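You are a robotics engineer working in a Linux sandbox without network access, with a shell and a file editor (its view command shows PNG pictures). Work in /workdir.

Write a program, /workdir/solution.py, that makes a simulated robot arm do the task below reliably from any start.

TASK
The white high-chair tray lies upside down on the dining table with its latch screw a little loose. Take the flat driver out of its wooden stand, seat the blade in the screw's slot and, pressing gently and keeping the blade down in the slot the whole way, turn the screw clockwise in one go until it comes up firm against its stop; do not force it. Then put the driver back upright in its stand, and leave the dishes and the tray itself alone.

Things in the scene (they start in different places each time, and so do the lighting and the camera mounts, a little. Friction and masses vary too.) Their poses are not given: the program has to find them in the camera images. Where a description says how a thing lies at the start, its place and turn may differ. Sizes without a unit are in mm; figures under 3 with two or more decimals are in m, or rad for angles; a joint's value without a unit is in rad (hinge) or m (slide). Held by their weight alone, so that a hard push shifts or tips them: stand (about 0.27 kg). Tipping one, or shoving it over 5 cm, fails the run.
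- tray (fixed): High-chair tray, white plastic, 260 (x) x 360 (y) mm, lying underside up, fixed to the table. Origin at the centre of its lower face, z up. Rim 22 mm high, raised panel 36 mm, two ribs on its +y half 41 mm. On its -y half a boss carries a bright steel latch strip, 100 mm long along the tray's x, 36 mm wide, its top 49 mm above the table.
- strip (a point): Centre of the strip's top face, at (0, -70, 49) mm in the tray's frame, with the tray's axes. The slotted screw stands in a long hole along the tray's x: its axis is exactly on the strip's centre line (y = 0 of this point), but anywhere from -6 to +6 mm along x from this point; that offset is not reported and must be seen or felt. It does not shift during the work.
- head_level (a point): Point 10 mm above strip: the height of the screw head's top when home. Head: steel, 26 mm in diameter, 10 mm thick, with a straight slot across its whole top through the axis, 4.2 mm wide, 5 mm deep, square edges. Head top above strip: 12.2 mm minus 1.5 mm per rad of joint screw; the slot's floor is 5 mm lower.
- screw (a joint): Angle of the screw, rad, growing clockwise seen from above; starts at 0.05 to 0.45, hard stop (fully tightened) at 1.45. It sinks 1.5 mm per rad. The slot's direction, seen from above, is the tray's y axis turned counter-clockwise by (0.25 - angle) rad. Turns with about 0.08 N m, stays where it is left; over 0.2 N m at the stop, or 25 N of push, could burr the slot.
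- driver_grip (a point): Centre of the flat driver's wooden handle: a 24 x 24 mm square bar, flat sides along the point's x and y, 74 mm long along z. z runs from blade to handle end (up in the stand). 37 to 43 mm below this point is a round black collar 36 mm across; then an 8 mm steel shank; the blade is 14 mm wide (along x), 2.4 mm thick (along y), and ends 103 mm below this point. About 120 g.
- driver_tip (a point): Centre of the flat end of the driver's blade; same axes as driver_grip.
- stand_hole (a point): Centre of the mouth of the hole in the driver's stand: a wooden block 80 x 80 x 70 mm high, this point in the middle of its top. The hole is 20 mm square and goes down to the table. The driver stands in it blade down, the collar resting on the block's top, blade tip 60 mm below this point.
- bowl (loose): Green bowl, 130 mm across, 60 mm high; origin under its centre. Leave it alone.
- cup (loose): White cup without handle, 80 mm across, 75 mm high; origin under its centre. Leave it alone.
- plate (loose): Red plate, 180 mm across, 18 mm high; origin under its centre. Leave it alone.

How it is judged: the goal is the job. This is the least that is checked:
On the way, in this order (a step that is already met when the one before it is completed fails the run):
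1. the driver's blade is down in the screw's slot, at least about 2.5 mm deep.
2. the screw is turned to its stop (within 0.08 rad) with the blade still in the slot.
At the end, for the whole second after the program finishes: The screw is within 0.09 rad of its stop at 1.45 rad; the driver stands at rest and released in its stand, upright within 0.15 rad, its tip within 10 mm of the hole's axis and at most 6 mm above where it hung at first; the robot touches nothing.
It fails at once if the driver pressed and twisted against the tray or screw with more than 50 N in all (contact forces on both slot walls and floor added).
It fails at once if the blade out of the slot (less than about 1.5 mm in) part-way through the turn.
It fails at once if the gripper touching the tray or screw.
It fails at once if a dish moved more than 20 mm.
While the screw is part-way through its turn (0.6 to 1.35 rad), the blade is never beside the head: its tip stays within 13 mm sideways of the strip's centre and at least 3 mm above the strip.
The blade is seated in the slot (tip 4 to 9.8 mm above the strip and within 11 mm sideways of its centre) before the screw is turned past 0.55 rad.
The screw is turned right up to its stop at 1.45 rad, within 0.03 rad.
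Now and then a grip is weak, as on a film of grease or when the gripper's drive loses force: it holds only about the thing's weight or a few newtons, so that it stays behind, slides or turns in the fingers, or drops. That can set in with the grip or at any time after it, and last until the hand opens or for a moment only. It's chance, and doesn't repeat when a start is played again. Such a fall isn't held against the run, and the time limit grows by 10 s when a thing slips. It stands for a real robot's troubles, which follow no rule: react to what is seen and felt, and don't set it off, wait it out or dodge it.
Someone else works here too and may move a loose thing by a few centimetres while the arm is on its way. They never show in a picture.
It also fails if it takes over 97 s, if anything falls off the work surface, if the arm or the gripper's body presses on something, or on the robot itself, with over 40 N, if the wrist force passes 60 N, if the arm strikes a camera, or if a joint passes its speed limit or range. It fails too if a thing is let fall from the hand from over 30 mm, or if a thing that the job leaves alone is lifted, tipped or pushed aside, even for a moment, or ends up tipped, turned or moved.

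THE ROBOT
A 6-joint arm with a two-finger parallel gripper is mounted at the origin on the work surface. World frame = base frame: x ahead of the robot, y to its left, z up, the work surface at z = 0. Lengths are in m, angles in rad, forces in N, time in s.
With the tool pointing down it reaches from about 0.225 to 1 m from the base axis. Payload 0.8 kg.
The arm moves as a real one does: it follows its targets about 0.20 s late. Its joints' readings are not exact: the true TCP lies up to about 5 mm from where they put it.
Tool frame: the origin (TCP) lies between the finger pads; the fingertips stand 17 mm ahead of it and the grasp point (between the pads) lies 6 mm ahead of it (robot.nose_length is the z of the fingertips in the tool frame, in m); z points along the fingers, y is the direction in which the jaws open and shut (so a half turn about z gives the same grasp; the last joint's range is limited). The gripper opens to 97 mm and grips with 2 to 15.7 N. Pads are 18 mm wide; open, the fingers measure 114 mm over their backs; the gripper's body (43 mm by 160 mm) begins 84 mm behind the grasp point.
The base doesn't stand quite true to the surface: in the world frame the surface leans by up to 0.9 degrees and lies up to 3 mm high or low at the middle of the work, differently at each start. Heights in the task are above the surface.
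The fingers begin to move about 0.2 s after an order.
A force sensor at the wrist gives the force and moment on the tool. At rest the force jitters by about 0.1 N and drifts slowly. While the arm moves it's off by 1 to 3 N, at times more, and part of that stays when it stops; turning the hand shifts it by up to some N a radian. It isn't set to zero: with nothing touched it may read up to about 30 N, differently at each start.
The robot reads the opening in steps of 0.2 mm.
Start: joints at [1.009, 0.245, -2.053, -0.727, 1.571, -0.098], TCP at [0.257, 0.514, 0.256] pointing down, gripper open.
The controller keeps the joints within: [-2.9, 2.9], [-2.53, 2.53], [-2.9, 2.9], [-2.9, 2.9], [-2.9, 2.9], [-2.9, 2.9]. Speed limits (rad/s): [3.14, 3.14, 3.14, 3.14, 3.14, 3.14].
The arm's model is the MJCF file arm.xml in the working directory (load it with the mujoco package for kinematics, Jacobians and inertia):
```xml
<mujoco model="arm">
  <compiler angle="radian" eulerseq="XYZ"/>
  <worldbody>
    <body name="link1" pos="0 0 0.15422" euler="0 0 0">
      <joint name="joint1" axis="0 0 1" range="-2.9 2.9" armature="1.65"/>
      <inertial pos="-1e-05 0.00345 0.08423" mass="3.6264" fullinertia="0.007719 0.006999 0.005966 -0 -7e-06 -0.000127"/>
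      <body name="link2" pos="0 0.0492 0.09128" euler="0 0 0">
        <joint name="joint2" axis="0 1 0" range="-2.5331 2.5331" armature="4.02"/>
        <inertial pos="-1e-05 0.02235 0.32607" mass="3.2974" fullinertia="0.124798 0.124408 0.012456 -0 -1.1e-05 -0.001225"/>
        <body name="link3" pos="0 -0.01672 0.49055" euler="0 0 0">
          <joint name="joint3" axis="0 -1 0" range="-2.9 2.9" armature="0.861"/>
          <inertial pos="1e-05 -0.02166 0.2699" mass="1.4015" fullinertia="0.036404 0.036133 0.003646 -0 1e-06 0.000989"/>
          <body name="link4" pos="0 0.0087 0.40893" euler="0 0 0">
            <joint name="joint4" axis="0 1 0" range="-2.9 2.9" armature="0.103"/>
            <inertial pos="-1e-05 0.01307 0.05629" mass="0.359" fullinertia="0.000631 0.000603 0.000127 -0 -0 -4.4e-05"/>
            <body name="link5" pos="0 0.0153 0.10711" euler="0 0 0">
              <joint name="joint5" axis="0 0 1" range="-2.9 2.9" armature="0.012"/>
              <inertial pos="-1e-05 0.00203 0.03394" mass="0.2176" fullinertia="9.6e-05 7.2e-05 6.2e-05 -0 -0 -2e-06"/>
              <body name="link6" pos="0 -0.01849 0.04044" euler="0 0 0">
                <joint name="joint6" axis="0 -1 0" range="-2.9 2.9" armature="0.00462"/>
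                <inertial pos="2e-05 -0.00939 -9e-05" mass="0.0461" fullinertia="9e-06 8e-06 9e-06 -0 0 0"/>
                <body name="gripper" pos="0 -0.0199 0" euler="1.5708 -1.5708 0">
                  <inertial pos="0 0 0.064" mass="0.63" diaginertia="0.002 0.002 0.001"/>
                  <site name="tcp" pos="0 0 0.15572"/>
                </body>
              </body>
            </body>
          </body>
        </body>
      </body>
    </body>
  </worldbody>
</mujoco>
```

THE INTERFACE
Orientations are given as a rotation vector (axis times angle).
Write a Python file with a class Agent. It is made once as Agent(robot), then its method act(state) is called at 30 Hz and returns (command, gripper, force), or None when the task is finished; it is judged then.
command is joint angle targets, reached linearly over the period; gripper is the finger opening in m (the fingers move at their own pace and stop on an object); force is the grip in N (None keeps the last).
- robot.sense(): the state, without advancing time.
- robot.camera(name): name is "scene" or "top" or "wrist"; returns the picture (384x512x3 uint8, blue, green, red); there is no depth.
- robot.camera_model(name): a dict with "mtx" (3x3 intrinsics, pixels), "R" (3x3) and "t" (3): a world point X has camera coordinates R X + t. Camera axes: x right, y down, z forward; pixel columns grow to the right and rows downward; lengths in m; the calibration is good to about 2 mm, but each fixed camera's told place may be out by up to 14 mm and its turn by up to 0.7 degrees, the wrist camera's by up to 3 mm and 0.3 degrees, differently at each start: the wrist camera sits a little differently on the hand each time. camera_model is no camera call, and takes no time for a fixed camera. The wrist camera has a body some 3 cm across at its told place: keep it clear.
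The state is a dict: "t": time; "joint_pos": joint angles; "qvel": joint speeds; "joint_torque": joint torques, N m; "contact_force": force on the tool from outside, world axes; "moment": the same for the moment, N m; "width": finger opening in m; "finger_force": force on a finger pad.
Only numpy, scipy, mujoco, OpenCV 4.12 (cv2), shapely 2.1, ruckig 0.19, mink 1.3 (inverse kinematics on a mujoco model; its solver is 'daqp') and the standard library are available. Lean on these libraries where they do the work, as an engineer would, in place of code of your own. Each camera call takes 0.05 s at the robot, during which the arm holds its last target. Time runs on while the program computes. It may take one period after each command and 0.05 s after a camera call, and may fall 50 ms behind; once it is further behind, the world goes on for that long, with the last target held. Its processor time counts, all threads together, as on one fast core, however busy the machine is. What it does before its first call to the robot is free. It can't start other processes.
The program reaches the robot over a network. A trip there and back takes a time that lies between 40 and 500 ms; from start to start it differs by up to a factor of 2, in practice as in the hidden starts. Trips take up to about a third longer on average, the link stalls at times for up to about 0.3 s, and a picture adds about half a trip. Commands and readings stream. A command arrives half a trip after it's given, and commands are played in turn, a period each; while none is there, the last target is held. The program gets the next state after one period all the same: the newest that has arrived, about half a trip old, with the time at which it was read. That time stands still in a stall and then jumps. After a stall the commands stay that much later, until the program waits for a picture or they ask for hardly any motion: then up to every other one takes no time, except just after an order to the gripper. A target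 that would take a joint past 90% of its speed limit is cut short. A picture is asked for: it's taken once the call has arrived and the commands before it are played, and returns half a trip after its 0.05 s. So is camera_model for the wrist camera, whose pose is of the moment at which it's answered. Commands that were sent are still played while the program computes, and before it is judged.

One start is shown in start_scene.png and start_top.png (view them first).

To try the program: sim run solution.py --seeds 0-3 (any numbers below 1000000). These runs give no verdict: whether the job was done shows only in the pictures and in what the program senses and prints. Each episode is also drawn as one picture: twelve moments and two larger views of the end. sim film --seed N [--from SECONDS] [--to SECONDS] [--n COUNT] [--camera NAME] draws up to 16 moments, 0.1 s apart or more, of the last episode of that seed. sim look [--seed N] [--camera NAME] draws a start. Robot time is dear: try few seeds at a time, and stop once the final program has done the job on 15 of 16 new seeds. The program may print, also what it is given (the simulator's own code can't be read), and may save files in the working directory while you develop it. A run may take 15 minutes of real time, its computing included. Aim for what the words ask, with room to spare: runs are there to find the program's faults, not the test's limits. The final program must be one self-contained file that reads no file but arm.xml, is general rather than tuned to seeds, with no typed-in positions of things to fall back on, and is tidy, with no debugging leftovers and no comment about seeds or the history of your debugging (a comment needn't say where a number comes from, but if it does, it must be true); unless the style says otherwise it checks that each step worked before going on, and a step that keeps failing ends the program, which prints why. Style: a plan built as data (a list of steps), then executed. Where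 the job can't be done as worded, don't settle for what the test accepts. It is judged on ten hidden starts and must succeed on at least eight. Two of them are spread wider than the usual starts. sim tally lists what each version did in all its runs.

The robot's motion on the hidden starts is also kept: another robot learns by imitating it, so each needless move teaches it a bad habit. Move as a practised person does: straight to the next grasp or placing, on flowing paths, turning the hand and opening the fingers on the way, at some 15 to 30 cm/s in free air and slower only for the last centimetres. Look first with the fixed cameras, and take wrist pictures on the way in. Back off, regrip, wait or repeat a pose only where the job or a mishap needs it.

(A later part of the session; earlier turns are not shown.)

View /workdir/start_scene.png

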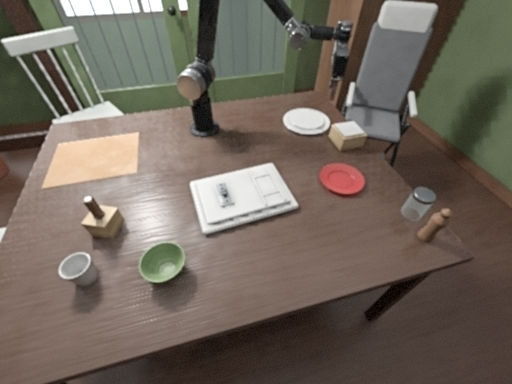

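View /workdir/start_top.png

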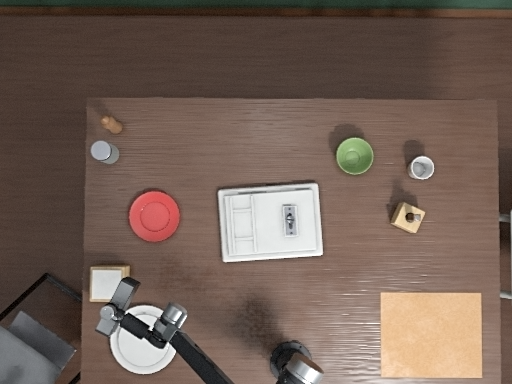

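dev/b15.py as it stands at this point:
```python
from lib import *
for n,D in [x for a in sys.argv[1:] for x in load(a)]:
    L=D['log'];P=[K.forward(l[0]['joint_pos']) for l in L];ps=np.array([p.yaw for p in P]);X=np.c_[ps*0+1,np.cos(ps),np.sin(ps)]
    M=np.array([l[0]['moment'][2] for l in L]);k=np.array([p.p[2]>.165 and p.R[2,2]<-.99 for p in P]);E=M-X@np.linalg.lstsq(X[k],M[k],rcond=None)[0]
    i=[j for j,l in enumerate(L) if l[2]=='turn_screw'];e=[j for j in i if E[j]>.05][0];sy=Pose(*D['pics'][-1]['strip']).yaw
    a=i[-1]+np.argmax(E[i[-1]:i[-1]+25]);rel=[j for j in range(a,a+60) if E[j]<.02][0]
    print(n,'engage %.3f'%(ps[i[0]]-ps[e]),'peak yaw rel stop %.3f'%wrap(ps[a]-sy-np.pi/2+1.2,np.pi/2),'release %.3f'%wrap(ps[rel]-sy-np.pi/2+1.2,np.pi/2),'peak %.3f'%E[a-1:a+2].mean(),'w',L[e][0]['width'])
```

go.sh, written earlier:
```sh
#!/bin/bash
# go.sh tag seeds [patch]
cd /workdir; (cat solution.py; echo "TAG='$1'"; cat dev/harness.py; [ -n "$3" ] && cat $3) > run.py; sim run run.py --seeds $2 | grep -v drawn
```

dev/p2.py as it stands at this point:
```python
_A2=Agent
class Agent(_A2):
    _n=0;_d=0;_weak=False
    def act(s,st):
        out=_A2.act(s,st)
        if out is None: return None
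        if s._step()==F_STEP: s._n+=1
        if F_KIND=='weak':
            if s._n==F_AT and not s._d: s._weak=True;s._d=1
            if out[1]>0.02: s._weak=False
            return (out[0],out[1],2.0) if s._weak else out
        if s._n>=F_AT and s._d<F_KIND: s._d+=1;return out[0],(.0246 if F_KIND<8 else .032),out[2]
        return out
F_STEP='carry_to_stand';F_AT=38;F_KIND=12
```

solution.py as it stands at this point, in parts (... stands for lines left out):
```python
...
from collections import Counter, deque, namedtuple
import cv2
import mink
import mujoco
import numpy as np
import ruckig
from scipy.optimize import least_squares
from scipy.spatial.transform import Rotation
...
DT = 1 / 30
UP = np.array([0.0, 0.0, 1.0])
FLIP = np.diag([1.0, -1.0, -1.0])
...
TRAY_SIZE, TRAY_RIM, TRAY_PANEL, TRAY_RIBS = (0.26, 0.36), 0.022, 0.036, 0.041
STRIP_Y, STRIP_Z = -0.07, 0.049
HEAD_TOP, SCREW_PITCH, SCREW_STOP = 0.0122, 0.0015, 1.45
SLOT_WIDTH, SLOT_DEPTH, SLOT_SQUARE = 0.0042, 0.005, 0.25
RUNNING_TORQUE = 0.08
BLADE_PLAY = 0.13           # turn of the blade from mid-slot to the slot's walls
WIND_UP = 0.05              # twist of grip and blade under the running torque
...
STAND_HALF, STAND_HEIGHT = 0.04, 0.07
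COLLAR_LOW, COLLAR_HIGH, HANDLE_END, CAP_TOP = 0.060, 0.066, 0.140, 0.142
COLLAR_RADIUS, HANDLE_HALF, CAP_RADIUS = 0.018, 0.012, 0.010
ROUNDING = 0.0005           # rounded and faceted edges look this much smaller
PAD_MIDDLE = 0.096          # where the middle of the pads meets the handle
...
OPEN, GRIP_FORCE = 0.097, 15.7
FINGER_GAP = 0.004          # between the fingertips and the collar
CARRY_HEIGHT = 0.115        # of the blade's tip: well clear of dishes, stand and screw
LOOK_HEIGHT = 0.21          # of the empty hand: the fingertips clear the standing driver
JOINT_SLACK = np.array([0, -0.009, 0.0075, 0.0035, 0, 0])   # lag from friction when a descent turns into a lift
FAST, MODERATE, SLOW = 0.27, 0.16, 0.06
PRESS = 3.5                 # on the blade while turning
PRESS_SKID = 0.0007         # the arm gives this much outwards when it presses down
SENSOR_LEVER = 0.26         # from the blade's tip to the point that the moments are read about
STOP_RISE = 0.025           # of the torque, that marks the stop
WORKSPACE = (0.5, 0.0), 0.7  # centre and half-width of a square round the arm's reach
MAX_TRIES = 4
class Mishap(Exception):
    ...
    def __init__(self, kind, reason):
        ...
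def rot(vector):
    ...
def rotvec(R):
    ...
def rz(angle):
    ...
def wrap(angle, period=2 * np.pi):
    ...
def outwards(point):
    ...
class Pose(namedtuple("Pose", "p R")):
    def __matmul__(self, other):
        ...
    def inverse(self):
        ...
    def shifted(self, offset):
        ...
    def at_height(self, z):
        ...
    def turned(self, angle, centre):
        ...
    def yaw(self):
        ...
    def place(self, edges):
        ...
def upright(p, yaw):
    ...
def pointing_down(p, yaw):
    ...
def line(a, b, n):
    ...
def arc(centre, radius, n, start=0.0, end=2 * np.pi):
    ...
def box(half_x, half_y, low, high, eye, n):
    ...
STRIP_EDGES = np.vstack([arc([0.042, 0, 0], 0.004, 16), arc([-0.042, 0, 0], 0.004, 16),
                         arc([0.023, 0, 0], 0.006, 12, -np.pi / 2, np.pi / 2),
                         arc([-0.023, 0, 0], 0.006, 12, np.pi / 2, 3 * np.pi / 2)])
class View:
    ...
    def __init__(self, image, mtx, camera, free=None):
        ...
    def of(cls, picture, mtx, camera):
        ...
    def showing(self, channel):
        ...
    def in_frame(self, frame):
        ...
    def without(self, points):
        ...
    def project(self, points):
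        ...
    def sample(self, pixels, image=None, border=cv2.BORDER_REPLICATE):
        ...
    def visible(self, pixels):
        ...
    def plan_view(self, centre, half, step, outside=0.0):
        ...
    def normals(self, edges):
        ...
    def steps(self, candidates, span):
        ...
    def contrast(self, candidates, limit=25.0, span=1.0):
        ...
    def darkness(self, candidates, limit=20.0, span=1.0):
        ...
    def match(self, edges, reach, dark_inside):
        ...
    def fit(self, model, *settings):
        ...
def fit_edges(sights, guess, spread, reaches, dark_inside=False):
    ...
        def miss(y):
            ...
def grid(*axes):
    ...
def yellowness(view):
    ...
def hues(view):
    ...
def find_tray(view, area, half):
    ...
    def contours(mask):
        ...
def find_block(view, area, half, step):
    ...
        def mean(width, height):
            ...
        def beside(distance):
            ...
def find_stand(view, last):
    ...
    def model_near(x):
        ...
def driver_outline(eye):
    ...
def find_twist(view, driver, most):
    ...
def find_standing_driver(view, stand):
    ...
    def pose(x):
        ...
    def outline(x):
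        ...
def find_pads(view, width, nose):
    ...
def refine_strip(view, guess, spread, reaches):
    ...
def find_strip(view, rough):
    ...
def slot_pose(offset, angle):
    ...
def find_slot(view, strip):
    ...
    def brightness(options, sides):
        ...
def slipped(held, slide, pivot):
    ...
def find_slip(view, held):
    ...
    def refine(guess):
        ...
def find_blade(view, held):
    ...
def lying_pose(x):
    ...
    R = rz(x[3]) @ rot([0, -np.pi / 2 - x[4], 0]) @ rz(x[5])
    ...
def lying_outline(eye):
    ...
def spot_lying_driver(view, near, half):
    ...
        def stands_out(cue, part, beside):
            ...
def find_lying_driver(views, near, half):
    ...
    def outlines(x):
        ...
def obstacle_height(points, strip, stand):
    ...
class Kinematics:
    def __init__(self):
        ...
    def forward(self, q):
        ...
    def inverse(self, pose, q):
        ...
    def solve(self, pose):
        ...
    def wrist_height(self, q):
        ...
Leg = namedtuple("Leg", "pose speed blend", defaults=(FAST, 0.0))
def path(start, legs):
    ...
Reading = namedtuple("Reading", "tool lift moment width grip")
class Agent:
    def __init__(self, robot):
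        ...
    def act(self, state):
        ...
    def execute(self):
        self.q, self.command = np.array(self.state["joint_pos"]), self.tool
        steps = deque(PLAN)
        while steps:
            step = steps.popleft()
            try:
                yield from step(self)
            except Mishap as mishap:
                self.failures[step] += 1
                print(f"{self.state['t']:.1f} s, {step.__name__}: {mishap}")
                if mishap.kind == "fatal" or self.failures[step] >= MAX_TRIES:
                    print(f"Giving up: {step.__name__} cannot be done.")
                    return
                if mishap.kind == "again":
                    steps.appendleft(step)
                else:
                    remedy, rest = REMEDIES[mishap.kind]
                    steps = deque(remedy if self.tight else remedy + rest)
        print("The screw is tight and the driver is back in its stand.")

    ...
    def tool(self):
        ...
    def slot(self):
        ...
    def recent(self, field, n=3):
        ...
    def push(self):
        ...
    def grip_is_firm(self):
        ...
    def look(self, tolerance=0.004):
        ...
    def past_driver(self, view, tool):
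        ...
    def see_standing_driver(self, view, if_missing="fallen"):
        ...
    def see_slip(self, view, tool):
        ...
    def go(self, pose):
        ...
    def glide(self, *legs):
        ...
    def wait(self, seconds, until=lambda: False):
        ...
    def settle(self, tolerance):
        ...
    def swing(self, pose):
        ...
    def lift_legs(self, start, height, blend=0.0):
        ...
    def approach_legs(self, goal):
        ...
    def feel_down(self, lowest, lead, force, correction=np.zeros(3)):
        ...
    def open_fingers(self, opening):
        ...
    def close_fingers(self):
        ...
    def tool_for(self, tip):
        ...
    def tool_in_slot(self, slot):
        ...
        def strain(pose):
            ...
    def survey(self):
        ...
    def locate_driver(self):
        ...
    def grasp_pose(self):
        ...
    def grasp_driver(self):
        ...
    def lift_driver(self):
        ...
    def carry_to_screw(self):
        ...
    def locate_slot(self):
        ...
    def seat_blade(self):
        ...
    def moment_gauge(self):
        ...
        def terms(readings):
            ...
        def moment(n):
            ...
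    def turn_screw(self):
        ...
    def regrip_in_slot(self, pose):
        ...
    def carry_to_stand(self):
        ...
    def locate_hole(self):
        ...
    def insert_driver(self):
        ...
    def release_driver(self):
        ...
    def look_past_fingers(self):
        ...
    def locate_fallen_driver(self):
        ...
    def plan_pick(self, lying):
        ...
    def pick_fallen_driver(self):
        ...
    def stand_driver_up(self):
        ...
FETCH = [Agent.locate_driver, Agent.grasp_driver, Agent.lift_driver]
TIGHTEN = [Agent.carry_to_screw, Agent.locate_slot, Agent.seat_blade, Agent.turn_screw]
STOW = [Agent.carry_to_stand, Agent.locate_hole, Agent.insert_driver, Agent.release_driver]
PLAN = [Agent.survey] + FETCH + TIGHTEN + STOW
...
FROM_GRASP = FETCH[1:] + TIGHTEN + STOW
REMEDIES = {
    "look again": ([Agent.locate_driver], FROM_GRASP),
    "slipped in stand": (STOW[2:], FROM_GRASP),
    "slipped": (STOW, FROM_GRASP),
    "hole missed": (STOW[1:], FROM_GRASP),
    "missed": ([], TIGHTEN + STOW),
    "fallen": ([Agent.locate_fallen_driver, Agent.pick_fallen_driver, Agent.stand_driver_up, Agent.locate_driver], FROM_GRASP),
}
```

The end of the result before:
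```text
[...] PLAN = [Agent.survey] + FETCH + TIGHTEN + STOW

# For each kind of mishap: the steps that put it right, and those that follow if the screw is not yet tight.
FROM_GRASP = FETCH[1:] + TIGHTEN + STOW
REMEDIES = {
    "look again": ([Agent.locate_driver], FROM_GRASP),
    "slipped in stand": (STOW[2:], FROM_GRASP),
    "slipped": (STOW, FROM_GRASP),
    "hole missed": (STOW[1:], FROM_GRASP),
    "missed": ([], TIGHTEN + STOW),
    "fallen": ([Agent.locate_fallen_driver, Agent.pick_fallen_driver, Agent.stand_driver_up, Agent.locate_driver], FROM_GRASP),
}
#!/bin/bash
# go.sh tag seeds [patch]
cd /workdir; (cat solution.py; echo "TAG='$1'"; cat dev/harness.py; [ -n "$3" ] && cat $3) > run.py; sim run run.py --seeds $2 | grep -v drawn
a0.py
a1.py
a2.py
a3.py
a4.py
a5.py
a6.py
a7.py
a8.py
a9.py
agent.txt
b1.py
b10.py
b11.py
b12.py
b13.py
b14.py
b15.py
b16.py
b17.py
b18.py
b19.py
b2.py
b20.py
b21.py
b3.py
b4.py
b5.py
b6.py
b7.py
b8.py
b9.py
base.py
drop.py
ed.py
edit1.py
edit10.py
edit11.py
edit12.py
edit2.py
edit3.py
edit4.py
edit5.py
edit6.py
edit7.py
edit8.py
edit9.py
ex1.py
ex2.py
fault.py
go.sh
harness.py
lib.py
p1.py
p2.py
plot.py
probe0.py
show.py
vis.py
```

```bash
cd /workdir && cat dev/ed.py; cat dev/harness.py; cat dev/fault.py; awk 'length>120{print NR": "$0}' solution.py; python -m pyflakes solution.py 2>&1 | head; sim tally | tail -30
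```

```text
s=open('/workdir/solution.py').read()
def between(a,b,new):
    global s
    i=s.index(a);j=s.index(b,i) if b else len(s);s=s[:i]+new+s[j:]
def rep(a,b):
    global s
    assert s.count(a)==1,(s.count(a),a);s=s.replace(a,b)
def save(): open('/workdir/solution.py','w').write(s)

# ---- development harness
import pickle as _pk, os as _os, time as _time
np.set_printoptions(precision=4,suppress=True,linewidth=170)
class _Rob:
    def __init__(s,r,a): s.r=r;s.a=a;s.nose_length=r.nose_length
    def sense(s): return s.r.sense()
    def camera_model(s,n):
        m=s.r.camera_model(n);s.a._models[n]=m;return m
    def camera(s,n):
        im=s.r.camera(n);a=s.a
        a._pics.append(dict(name=a._step(),cam=n,img=im,st=s.r.sense(),q=a.q.copy(),mount=a.mount and tuple(a.mount),held=a.held and tuple(a.held),stand=a.stand and tuple(a.stand),strip=a.strip and tuple(a.strip)));return im
_Base=Agent
class Agent(_Base):
    def __init__(s,r):
        s._pics=[];s._log=[];s._models={};_Base.__init__(s,_Rob(r,s))
    def _step(s):
        f=s.program.gi_frame
        return f.f_locals['step'].__name__ if f and 'step' in f.f_locals else ''
    def _save(s):
        tag='%d'%abs(s._models['top']['t'][0]*1e6)
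        f=f'/workdir/data/{TAG}_{tag}.pkl'
        _pk.dump(dict(log=s._log,pics=s._pics,models=s._models),open(f,'wb'));return f
    def act(s,st):
        try: out=_Base.act(s,st)
        except Exception: print(s._save());raise
        if out is None: print(s._save());return None
        s._log.append((st,s.q.copy(),s._step(),s.opening))
        if len(s._log)%150==0: s._save()
        return out
_A2=Agent
class Agent(_A2):
    _n=0;_d=0;_weak=False
    def act(s,st):
        out=_A2.act(s,st)
        if out is None: return None
        if s._step()==F_STEP: s._n+=1
        if F_KIND=='weak':
            if s._n==F_AT and not s._d: s._weak=True;s._d=1
            if out[1]>0.02: s._weak=False
            return (out[0],out[1],2.0) if s._weak else out
        if s._n>=F_AT and s._d<F_KIND: s._d+=1;return out[0],(.0246 if F_KIND<8 else .032),out[2]
        return out
496:     x, matched = view.fit(lambda x: held.shifted([*x, 0]).place(outlines[turn]), rough[:2], [0.001] * 2, [1.5, 1.5], True)
514:     edges = np.vstack([box(half, half, COLLAR_HIGH + 0.001, HANDLE_END, eye, 8), line(-0.001 * across, 0.001 * across, 3)]
518:     behind_collar = (share > 0) & (np.linalg.norm((edges[:, :3] + share[:, None] * sight)[:, :2], axis=1) < radius + 0.002)
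571:             sights = [(view, lambda x, edges=edges: lying_pose(x).place(edges)) for view, edges in zip(views, outlines(x))]
584:     return np.select([np.hypot(x, y) < 0.024, (abs(x) < 0.06) & (abs(y) < 0.028), on_tray & (y > -STRIP_Y), on_tray, on_stand],
806:         """Legs for a straight lift after a descent: they allow for the joints' friction, which would drag the tip aside."""
811:         """Legs that end on `goal` moving down and a little inwards, so that no joint reverses in the descent from it."""
877:         rise = [Leg(self.command.at_height(LOOK_HEIGHT), MODERATE, 0.02)] if self.command.p[2] < LOOK_HEIGHT - 0.02 else []
913:         yield from self.glide(*self.lift_legs(self.command, self.tool_for(self.stand.at_height(CARRY_HEIGHT - 0.015)).p[2]))
960:         touched = yield from self.feel_down(floor - FINGER_GAP - 0.003, lambda z: 0.002 if z > floor + 0.0015 else 0.0009,
967:         """A function for the mean moment on the tool over the last n readings, less the sensor's yaw-dependent offset."""
994:                 print(f"{self.state['t']:.1f} s, turn_screw: the grip gives way; gripping again with the blade in the slot")
1015:         print(f"{self.state['t']:.1f} s, turn_screw: the stop is felt, {turned - to_stop:+.2f} rad from where it was expected")
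1114:                 grasp = Pose(middle + raised * UP, rz(lying[3] + swing) @ rot([0, -tilt, 0]) @ FLIP) @ upright(-0.006 * UP, 0)
1184:     "fallen": ([Agent.locate_fallen_driver, Agent.pick_fallen_driver, Agent.stand_driver_up, Agent.locate_driver], FROM_GRASP),
versions 1-1: 2 runs
version 2, run.py: 2 runs, on seeds 0-1; peak wrist force 1 N, highest fall 0 mm, largest shift of a thing to be left alone 0 mm
version 3, run.py: 2 runs, on seeds 0-1; peak wrist force 12 N, highest fall 0 mm, largest shift of a thing to be left alone 0 mm
version 4, run.py: 4 runs, on seeds 1-4; peak wrist force 14 N, highest fall 2 mm, largest shift of a thing to be left alone 0 mm
version 5, run.py: 4 runs, on seeds 5-8; peak wrist force 13 N, highest fall 1 mm, largest shift of a thing to be left alone 0 mm
version 6, run.py: 5 runs, on seeds 9-13; peak wrist force 8 N, highest fall 87 mm, largest shift of a thing to be left alone 0 mm
version 7, run.py: 5 runs, on seeds 9-13; peak wrist force 11 N, highest fall 81 mm, largest shift of a thing to be left alone 0 mm
version 8, run.py: 8 runs, on seeds 14-21; peak wrist force 10 N, highest fall 1 mm, largest shift of a thing to be left alone 0 mm
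version 9, run.py: 1 runs, on seeds 22; peak wrist force 9 N, highest fall 4 mm, largest shift of a thing to be left alone 0 mm
version 10, run.py: 1 runs, on seeds 23; peak wrist force 9 N, highest fall 6 mm, largest shift of a thing to be left alone 0 mm
version 11, run.py: 1 runs, on seeds 24; peak wrist force 7 N, highest fall 0 mm, largest shift of a thing to be left alone 0 mm
version 12, run.py: 1 runs, on seeds 25; peak wrist force 9 N, highest fall 0 mm, largest shift of a thing to be left alone 0 mm
version 13, run.py: 1 runs, on seeds 26; peak wrist force 8 N, highest fall 36 mm, largest shift of a thing to be left alone 0 mm
The program as it stands hasn't run.
```

```bash
cd /workdir/dev && cat > edit13.py <<'EOF'
from ed import *
rep("""    x, matched = view.fit(lambda x: held.shifted([*x, 0]).place(outlines[turn]), rough[:2], [0.001] * 2, [1.5, 1.5], True)
""","""    edges = outlines[turn]
    x, matched = view.fit(lambda x: held.shifted([*x, 0]).place(edges), rough[:2], [0.001] * 2, [1.5, 1.5], True)
""")
rep("""    edges = np.vstack([box(half, half, COLLAR_HIGH + 0.001, HANDLE_END, eye, 8), line(-0.001 * across, 0.001 * across, 3)]
                      + [line(y * across + 0.017 * UP, y * across + 0.054 * UP, 14) for y in (-0.004, 0.004)])
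""","""    handle, tip = box(half, half, COLLAR_HIGH + 0.001, HANDLE_END, eye, 8), line(-0.001 * across, 0.001 * across, 3)
    shank = [line(y * across + 0.017 * UP, y * across + 0.054 * UP, 14) for y in (-0.004, 0.004)]
    edges = np.vstack([handle, tip, *shank])
""")
rep("""    behind_collar = (share > 0) & (np.linalg.norm((edges[:, :3] + share[:, None] * sight)[:, :2], axis=1) < radius + 0.002)
""","""    crossing = edges[:, :2] + share[:, None] * sight[:, :2]
    behind_collar = (share > 0) & (np.linalg.norm(crossing, axis=1) < radius + 0.002)
""")
rep("""            sights = [(view, lambda x, edges=edges: lying_pose(x).place(edges)) for view, edges in zip(views, outlines(x))]
""","""            sights = [(view, lambda x, edges=edges: lying_pose(x).place(edges))
                      for view, edges in zip(views, outlines(x))]
""")
rep("""    return np.select([np.hypot(x, y) < 0.024, (abs(x) < 0.06) & (abs(y) < 0.028), on_tray & (y > -STRIP_Y), on_tray, on_stand],
""","""    on_screw, on_strip = np.hypot(x, y) < 0.024, (abs(x) < 0.06) & (abs(y) < 0.028)
    return np.select([on_screw, on_strip, on_tray & (y > -STRIP_Y), on_tray, on_stand],
""")
rep("""Legs for a straight lift after a descent: they allow for the joints' friction, which would drag the tip aside.""","""Legs for a straight lift after a descent: they allow for joint friction, which would drag the tip aside.""")
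rep("""Legs that end on `goal` moving down and a little inwards, so that no joint reverses in the descent from it.""","""Legs that end on `goal` moving down and a little inwards, so that no joint reverses in the descent after.""")
rep("""        rise = [Leg(self.command.at_height(LOOK_HEIGHT), MODERATE, 0.02)] if self.command.p[2] < LOOK_HEIGHT - 0.02 else []
""","""        low = self.command.p[2] < LOOK_HEIGHT - 0.02
        rise = [Leg(self.command.at_height(LOOK_HEIGHT), MODERATE, 0.02)] if low else []
""")
rep("""        yield from self.glide(*self.lift_legs(self.command, self.tool_for(self.stand.at_height(CARRY_HEIGHT - 0.015)).p[2]))
""","""        clear = self.tool_for(self.stand.at_height(CARRY_HEIGHT - 0.015))
        yield from self.glide(*self.lift_legs(self.command, clear.p[2]))
""")
rep("""        touched = yield from self.feel_down(floor - FINGER_GAP - 0.003, lambda z: 0.002 if z > floor + 0.0015 else 0.0009,
                                            2.0, across * (across @ (mouth.p - self.command.p) + aside))
""","""        correction = across * (across @ (mouth.p - self.command.p) + aside)
        touched = yield from self.feel_down(floor - FINGER_GAP - 0.003,
                                            lambda z: 0.002 if z > floor + 0.0015 else 0.0009, 2.0, correction)
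""")
rep("""A function for the mean moment on the tool over the last n readings, less the sensor's yaw-dependent offset.""","""A function for the mean moment over the last n readings, less the sensor's yaw-dependent offset.""")
rep("""                print(f"{self.state['t']:.1f} s, turn_screw: the grip gives way; gripping again with the blade in the slot")
""","""                self.report("turn_screw: the grip gives way; gripping again with the blade in the slot")
""")
rep("""        print(f"{self.state['t']:.1f} s, turn_screw: the stop is felt, {turned - to_stop:+.2f} rad from where it was expected")
""","""        self.report(f"turn_screw: the stop is felt, {turned - to_stop:+.2f} rad from where it was expected")
""")
rep("""                print(f"{self.state['t']:.1f} s, {step.__name__}: {mishap}")
""","""                self.report(f"{step.__name__}: {mishap}")
""")
rep("""                    print(f"Giving up: {step.__name__} cannot be done.")
""","""                    self.report(f"giving up, {step.__name__} cannot be done")
""")
rep("""        print("The screw is tight and the driver is back in its stand.")
""","""        self.report("the screw is tight and the driver is back in its stand")

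    def report(self, text):
        print(f"{self.state['t']:.1f} s, {text}")
""")
rep("""                grasp = Pose(middle + raised * UP, rz(lying[3] + swing) @ rot([0, -tilt, 0]) @ FLIP) @ upright(-0.006 * UP, 0)
""","""                pads = Pose(middle + raised * UP, rz(lying[3] + swing) @ rot([0, -tilt, 0]) @ FLIP)
                grasp = pads @ upright(-0.006 * UP, 0)
""")
rep("""    "fallen": ([Agent.locate_fallen_driver, Agent.pick_fallen_driver, Agent.stand_driver_up, Agent.locate_driver], FROM_GRASP),
""","""    "fallen": ([Agent.locate_fallen_driver, Agent.pick_fallen_driver, Agent.stand_driver_up, Agent.locate_driver],
               FROM_GRASP),
""")
save()
EOF
python edit13.py; cd ..; awk 'length>120{print NR": "$0}' solution.py
(cat dev/fault.py; echo "F_STEP='carry_to_stand';F_AT=38;F_KIND=12") > dev/p2.py; dev/go.sh r26 26 dev/p2.py
(cat dev/fault.py; echo "F_STEP='turn_screw';F_AT=45;F_KIND='weak'") > dev/p2.py; dev/go.sh r27 27 dev/p2.py
```

```text
seed 26: ran (51.75 s, 1.76 s of it while the program computed)
  peaks (forces smoothed over 0.04 s; joint_speed as a share of its limit): {'wrist_N': 5.91, 'joint_speed': 0.56}
  printed:
    22.5 s, turn_screw: the stop is felt, +0.03 rad from where it was expected
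    24.7 s, carry_to_stand: the driver has left the fingers
    50.0 s, the screw is tight and the driver is back in its stand
    /workdir/data/r26_102501.pkl
1 run
seed 27: ran (35.51 s, 0.61 s of it while the program computed)
  peaks (forces smoothed over 0.04 s; joint_speed as a share of its limit): {'wrist_N': 7.12, 'joint_speed': 0.24}
  printed:
    18.4 s, turn_screw: the grip gives way; gripping again with the blade in the slot
    24.8 s, turn_screw: the stop is felt, +0.02 rad from where it was expected
    33.7 s, the screw is tight and the driver is back in its stand
    /workdir/data/r27_80204.pkl
1 run
```

```bash
cd /workdir && ls -t pics | head -5; cat dev/lib.py | head -60
```

```text
film_39_27.png
film_38_26.png
film_37_26.png
film_36_25.png
film_35_24.png
import sys;sys.path[:0]=['/workdir','/workdir/dev']
from solution import *;import pickle,glob,time
from plot import plot
np.set_printoptions(precision=2,suppress=True,linewidth=170)
K=Kinematics()
def load(pat):
    for f in sorted(glob.glob(f'/workdir/data/{pat}*.pkl')): yield f.split('/')[-1][:-4],pickle.load(open(f,'rb'))
def vw(D,p):
    tool=K.forward(p['st']['joint_pos']);return View.of(p['img'],D['models']['wrist']['mtx'],tool@Pose(*D['pics'][-1]['mount'])),tool
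def draw(v,img,E,pad=8,S=384,txt=''):
    uv=v.project(E[:,:3]);lo=(uv.min(0)-pad).astype(int);hi=(uv.max(0)+pad).astype(int);z=S/max(hi-lo)
    im=cv2.warpAffine(img,np.array([[z,0,-z*lo[0]],[0,z,-z*lo[1]]]),(S,S),flags=cv2.INTER_CUBIC)
    for u in uv: cv2.circle(im,tuple(((u-lo)*z).round().astype(int)),1,(0,255,0),-1)
    return cv2.putText(im,txt,(3,14),0,.45,(0,255,255))
def sheet(I,f,n=4):
    I=list(I)
    while len(I)%n:I.append(I[0]*0)
    cv2.imwrite('/workdir/'+f,np.vstack([np.hstack(I[i:i+n]) for i in range(0,len(I),n)]))
def traces(D,t0=0,t1=1e9,H=90,W=1500):
    L=D['log'];t=np.array([l[0]['t'] for l in L]);P=[K.forward(l[0]['joint_pos']) for l in L];ps=np.array([p.yaw for p in P]);X=np.c_[ps*0+1,np.cos(ps),np.sin(ps)]
    Wr=np.array([np.r_[l[0]['contact_force'],l[0]['moment']] for l in L]);z=np.array([p.p[2] for p in P]);k=(z>.165)&np.array([p.R[2,2]<-.99 for p in P])
    E=Wr-X@np.linalg.lstsq(X[k],Wr[k],rcond=None)[0];E[:,2]=Wr[:,2]-Wr[0,2]+1.2;k=(t>t0)&(t<t1);C=np.array([K.forward(l[1]).p for l in L])
    return plot(t[k],[('z',np.c_[z,C[:,2]][k]*1e3),('Fz',E[k,2]),('Mxy',E[k,3:5]),('Mz',E[k,5]),('w,f',np.array([[min(l[0]['width']*1e3,40),l[0]['finger_force']] for l in L])[k])],H=H,W=W)
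```

View /workdir/pics/film_38_26.png

View /workdir/pics/film_39_27.png

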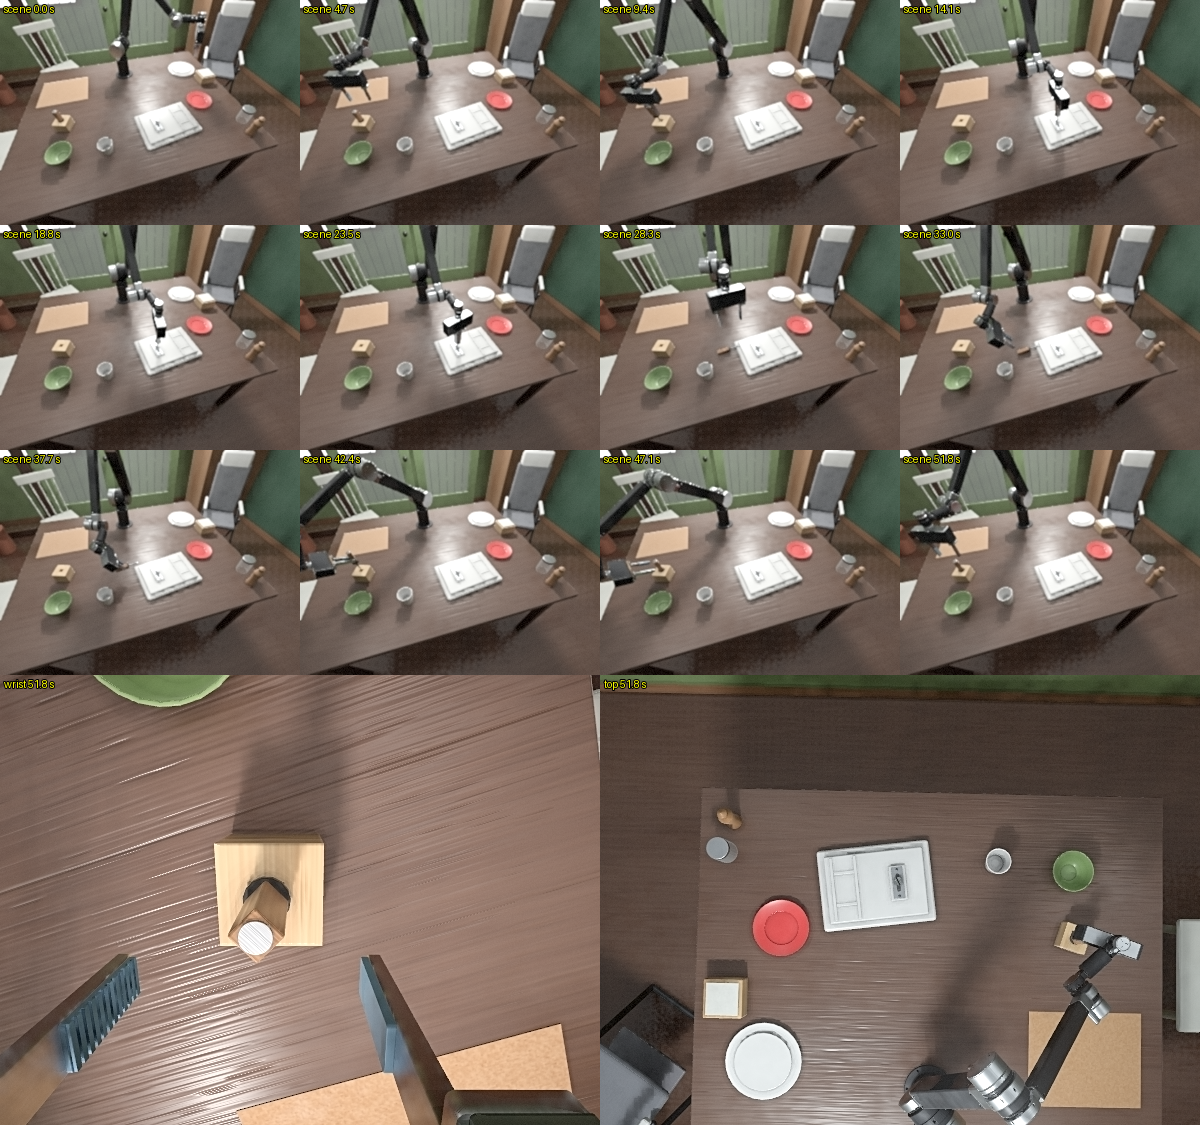

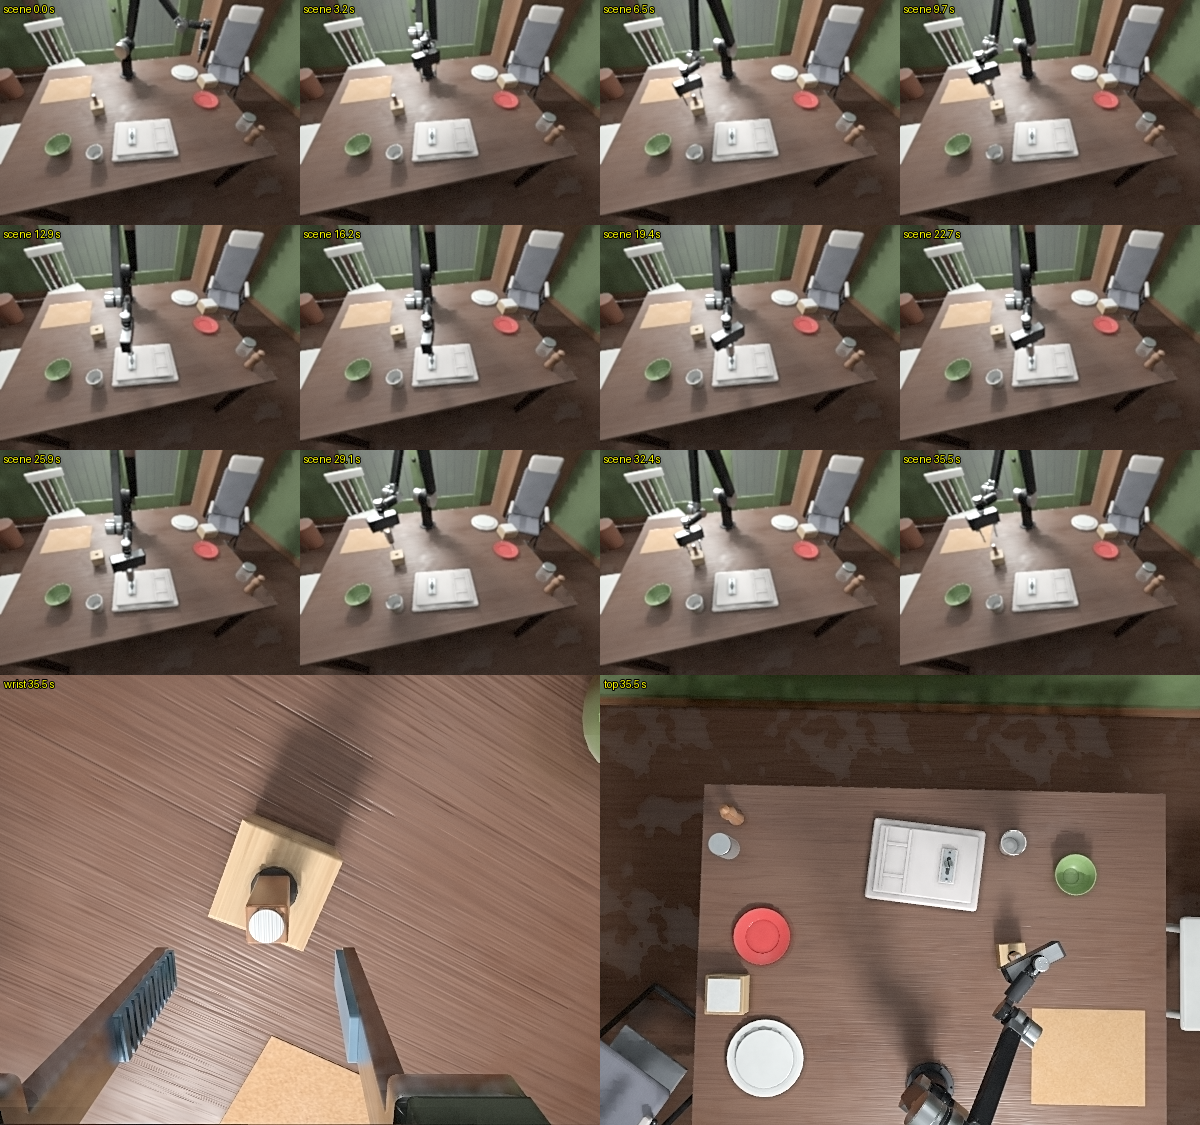

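```bash
cd /workdir && cat > dev/p3.py <<'EOF'
def _measure(self):
    eased = self.command.turned(BLADE_PLAY, self.slot.p)
    for k in range(2):
        hover = self.tool_in_slot((self.strip @ slot_pose(self.screw[0], 1.45-0.3*k)).at_height(CARRY_HEIGHT - 0.015))
        hover = hover.shifted(-(0.045) * hover.R[:, 0])
        legs = [Leg(eased, SLOW, 0.01)] + self.lift_legs(eased, hover.p[2], 0.03) if k==0 else []
        yield from self.glide(*legs, Leg(hover))
        view, tool = yield from self.look(0.001)
        strip = find_strip(self.past_driver(view, tool), self.strip)
        print('before', self.screw, 'after', None if strip is None else find_slot(view, strip))
PLAN[:] = [_Base.survey] + FETCH + TIGHTEN + [_measure] + STOW
EOF
dev/go.sh ma 28-31 dev/p3.py; python dev/b15.py ma_
```

```text
seed 28: ran (16.99 s, 0.47 s of it while the program computed)
  peaks (forces smoothed over 0.04 s; joint_speed as a share of its limit): {'wrist_N': 1.72, 'joint_speed': 0.24}
  printed:
    12.1 s, locate_slot: the strip is not seen
    13.1 s, locate_slot: the strip is not seen
    14.2 s, locate_slot: the strip is not seen
    15.3 s, locate_slot: the strip is not seen
    15.3 s, giving up, locate_slot cannot be done
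    /workdir/data/ma_110631.pkl
seed 29: ran (34.48 s, 0.69 s of it while the program computed)
  peaks (forces smoothed over 0.04 s; joint_speed as a share of its limit): {'wrist_N': 10.06, 'joint_speed': 0.22}
  printed:
    21.3 s, turn_screw: the stop is felt, +0.05 rad from where it was expected
    before [-0.0043  0.0542] after [-0.0043  1.4458]
    before [-0.0043  0.0542] after [-0.0045  1.4517]
    32.8 s, the screw is tight and the driver is back in its stand
    /workdir/data/ma_118742.pkl
seed 30: ran (34.77 s, 0.66 s of it while the program computed)
  peaks (forces smoothed over 0.04 s; joint_speed as a share of its limit): {'wrist_N': 7.61, 'joint_speed': 0.32}
  printed:
    21.1 s, turn_screw: the stop is felt, +0.02 rad from where it was expected
    before [0.0033 0.3969] after [0.0024 1.4524]
    before [0.0033 0.3969] after [0.0023 1.4521]
    33.0 s, the screw is tight and the driver is back in its stand
    /workdir/data/ma_98348.pkl
seed 31: ran (34.19 s, 0.72 s of it while the program computed)
  peaks (forces smoothed over 0.04 s; joint_speed as a share of its limit): {'wrist_N': 8.87, 'joint_speed': 0.32}
  printed:
    21.2 s, turn_screw: the stop is felt, +0.02 rad from where it was expected
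    before [0.0019 0.0491] after [0.0028 1.4546]
    before [0.0019 0.0491] after [0.0023 1.4464]
    32.5 s, the screw is tight and the driver is back in its stand
    /workdir/data/ma_72960.pkl
4 run
Traceback (most recent call last):
  File "/workdir/dev/b15.py", line 5, in <module>
    i=[j for j,l in enumerate(L) if l[2]=='turn_screw'];e=[j for j in i if E[j]>.05][0];sy=Pose(*D['pics'][-1]['strip']).yaw
                                                          ~~~~~~~~~~~~~~~~~~~~~~~~~~^^^
IndexError: list index out of range
```

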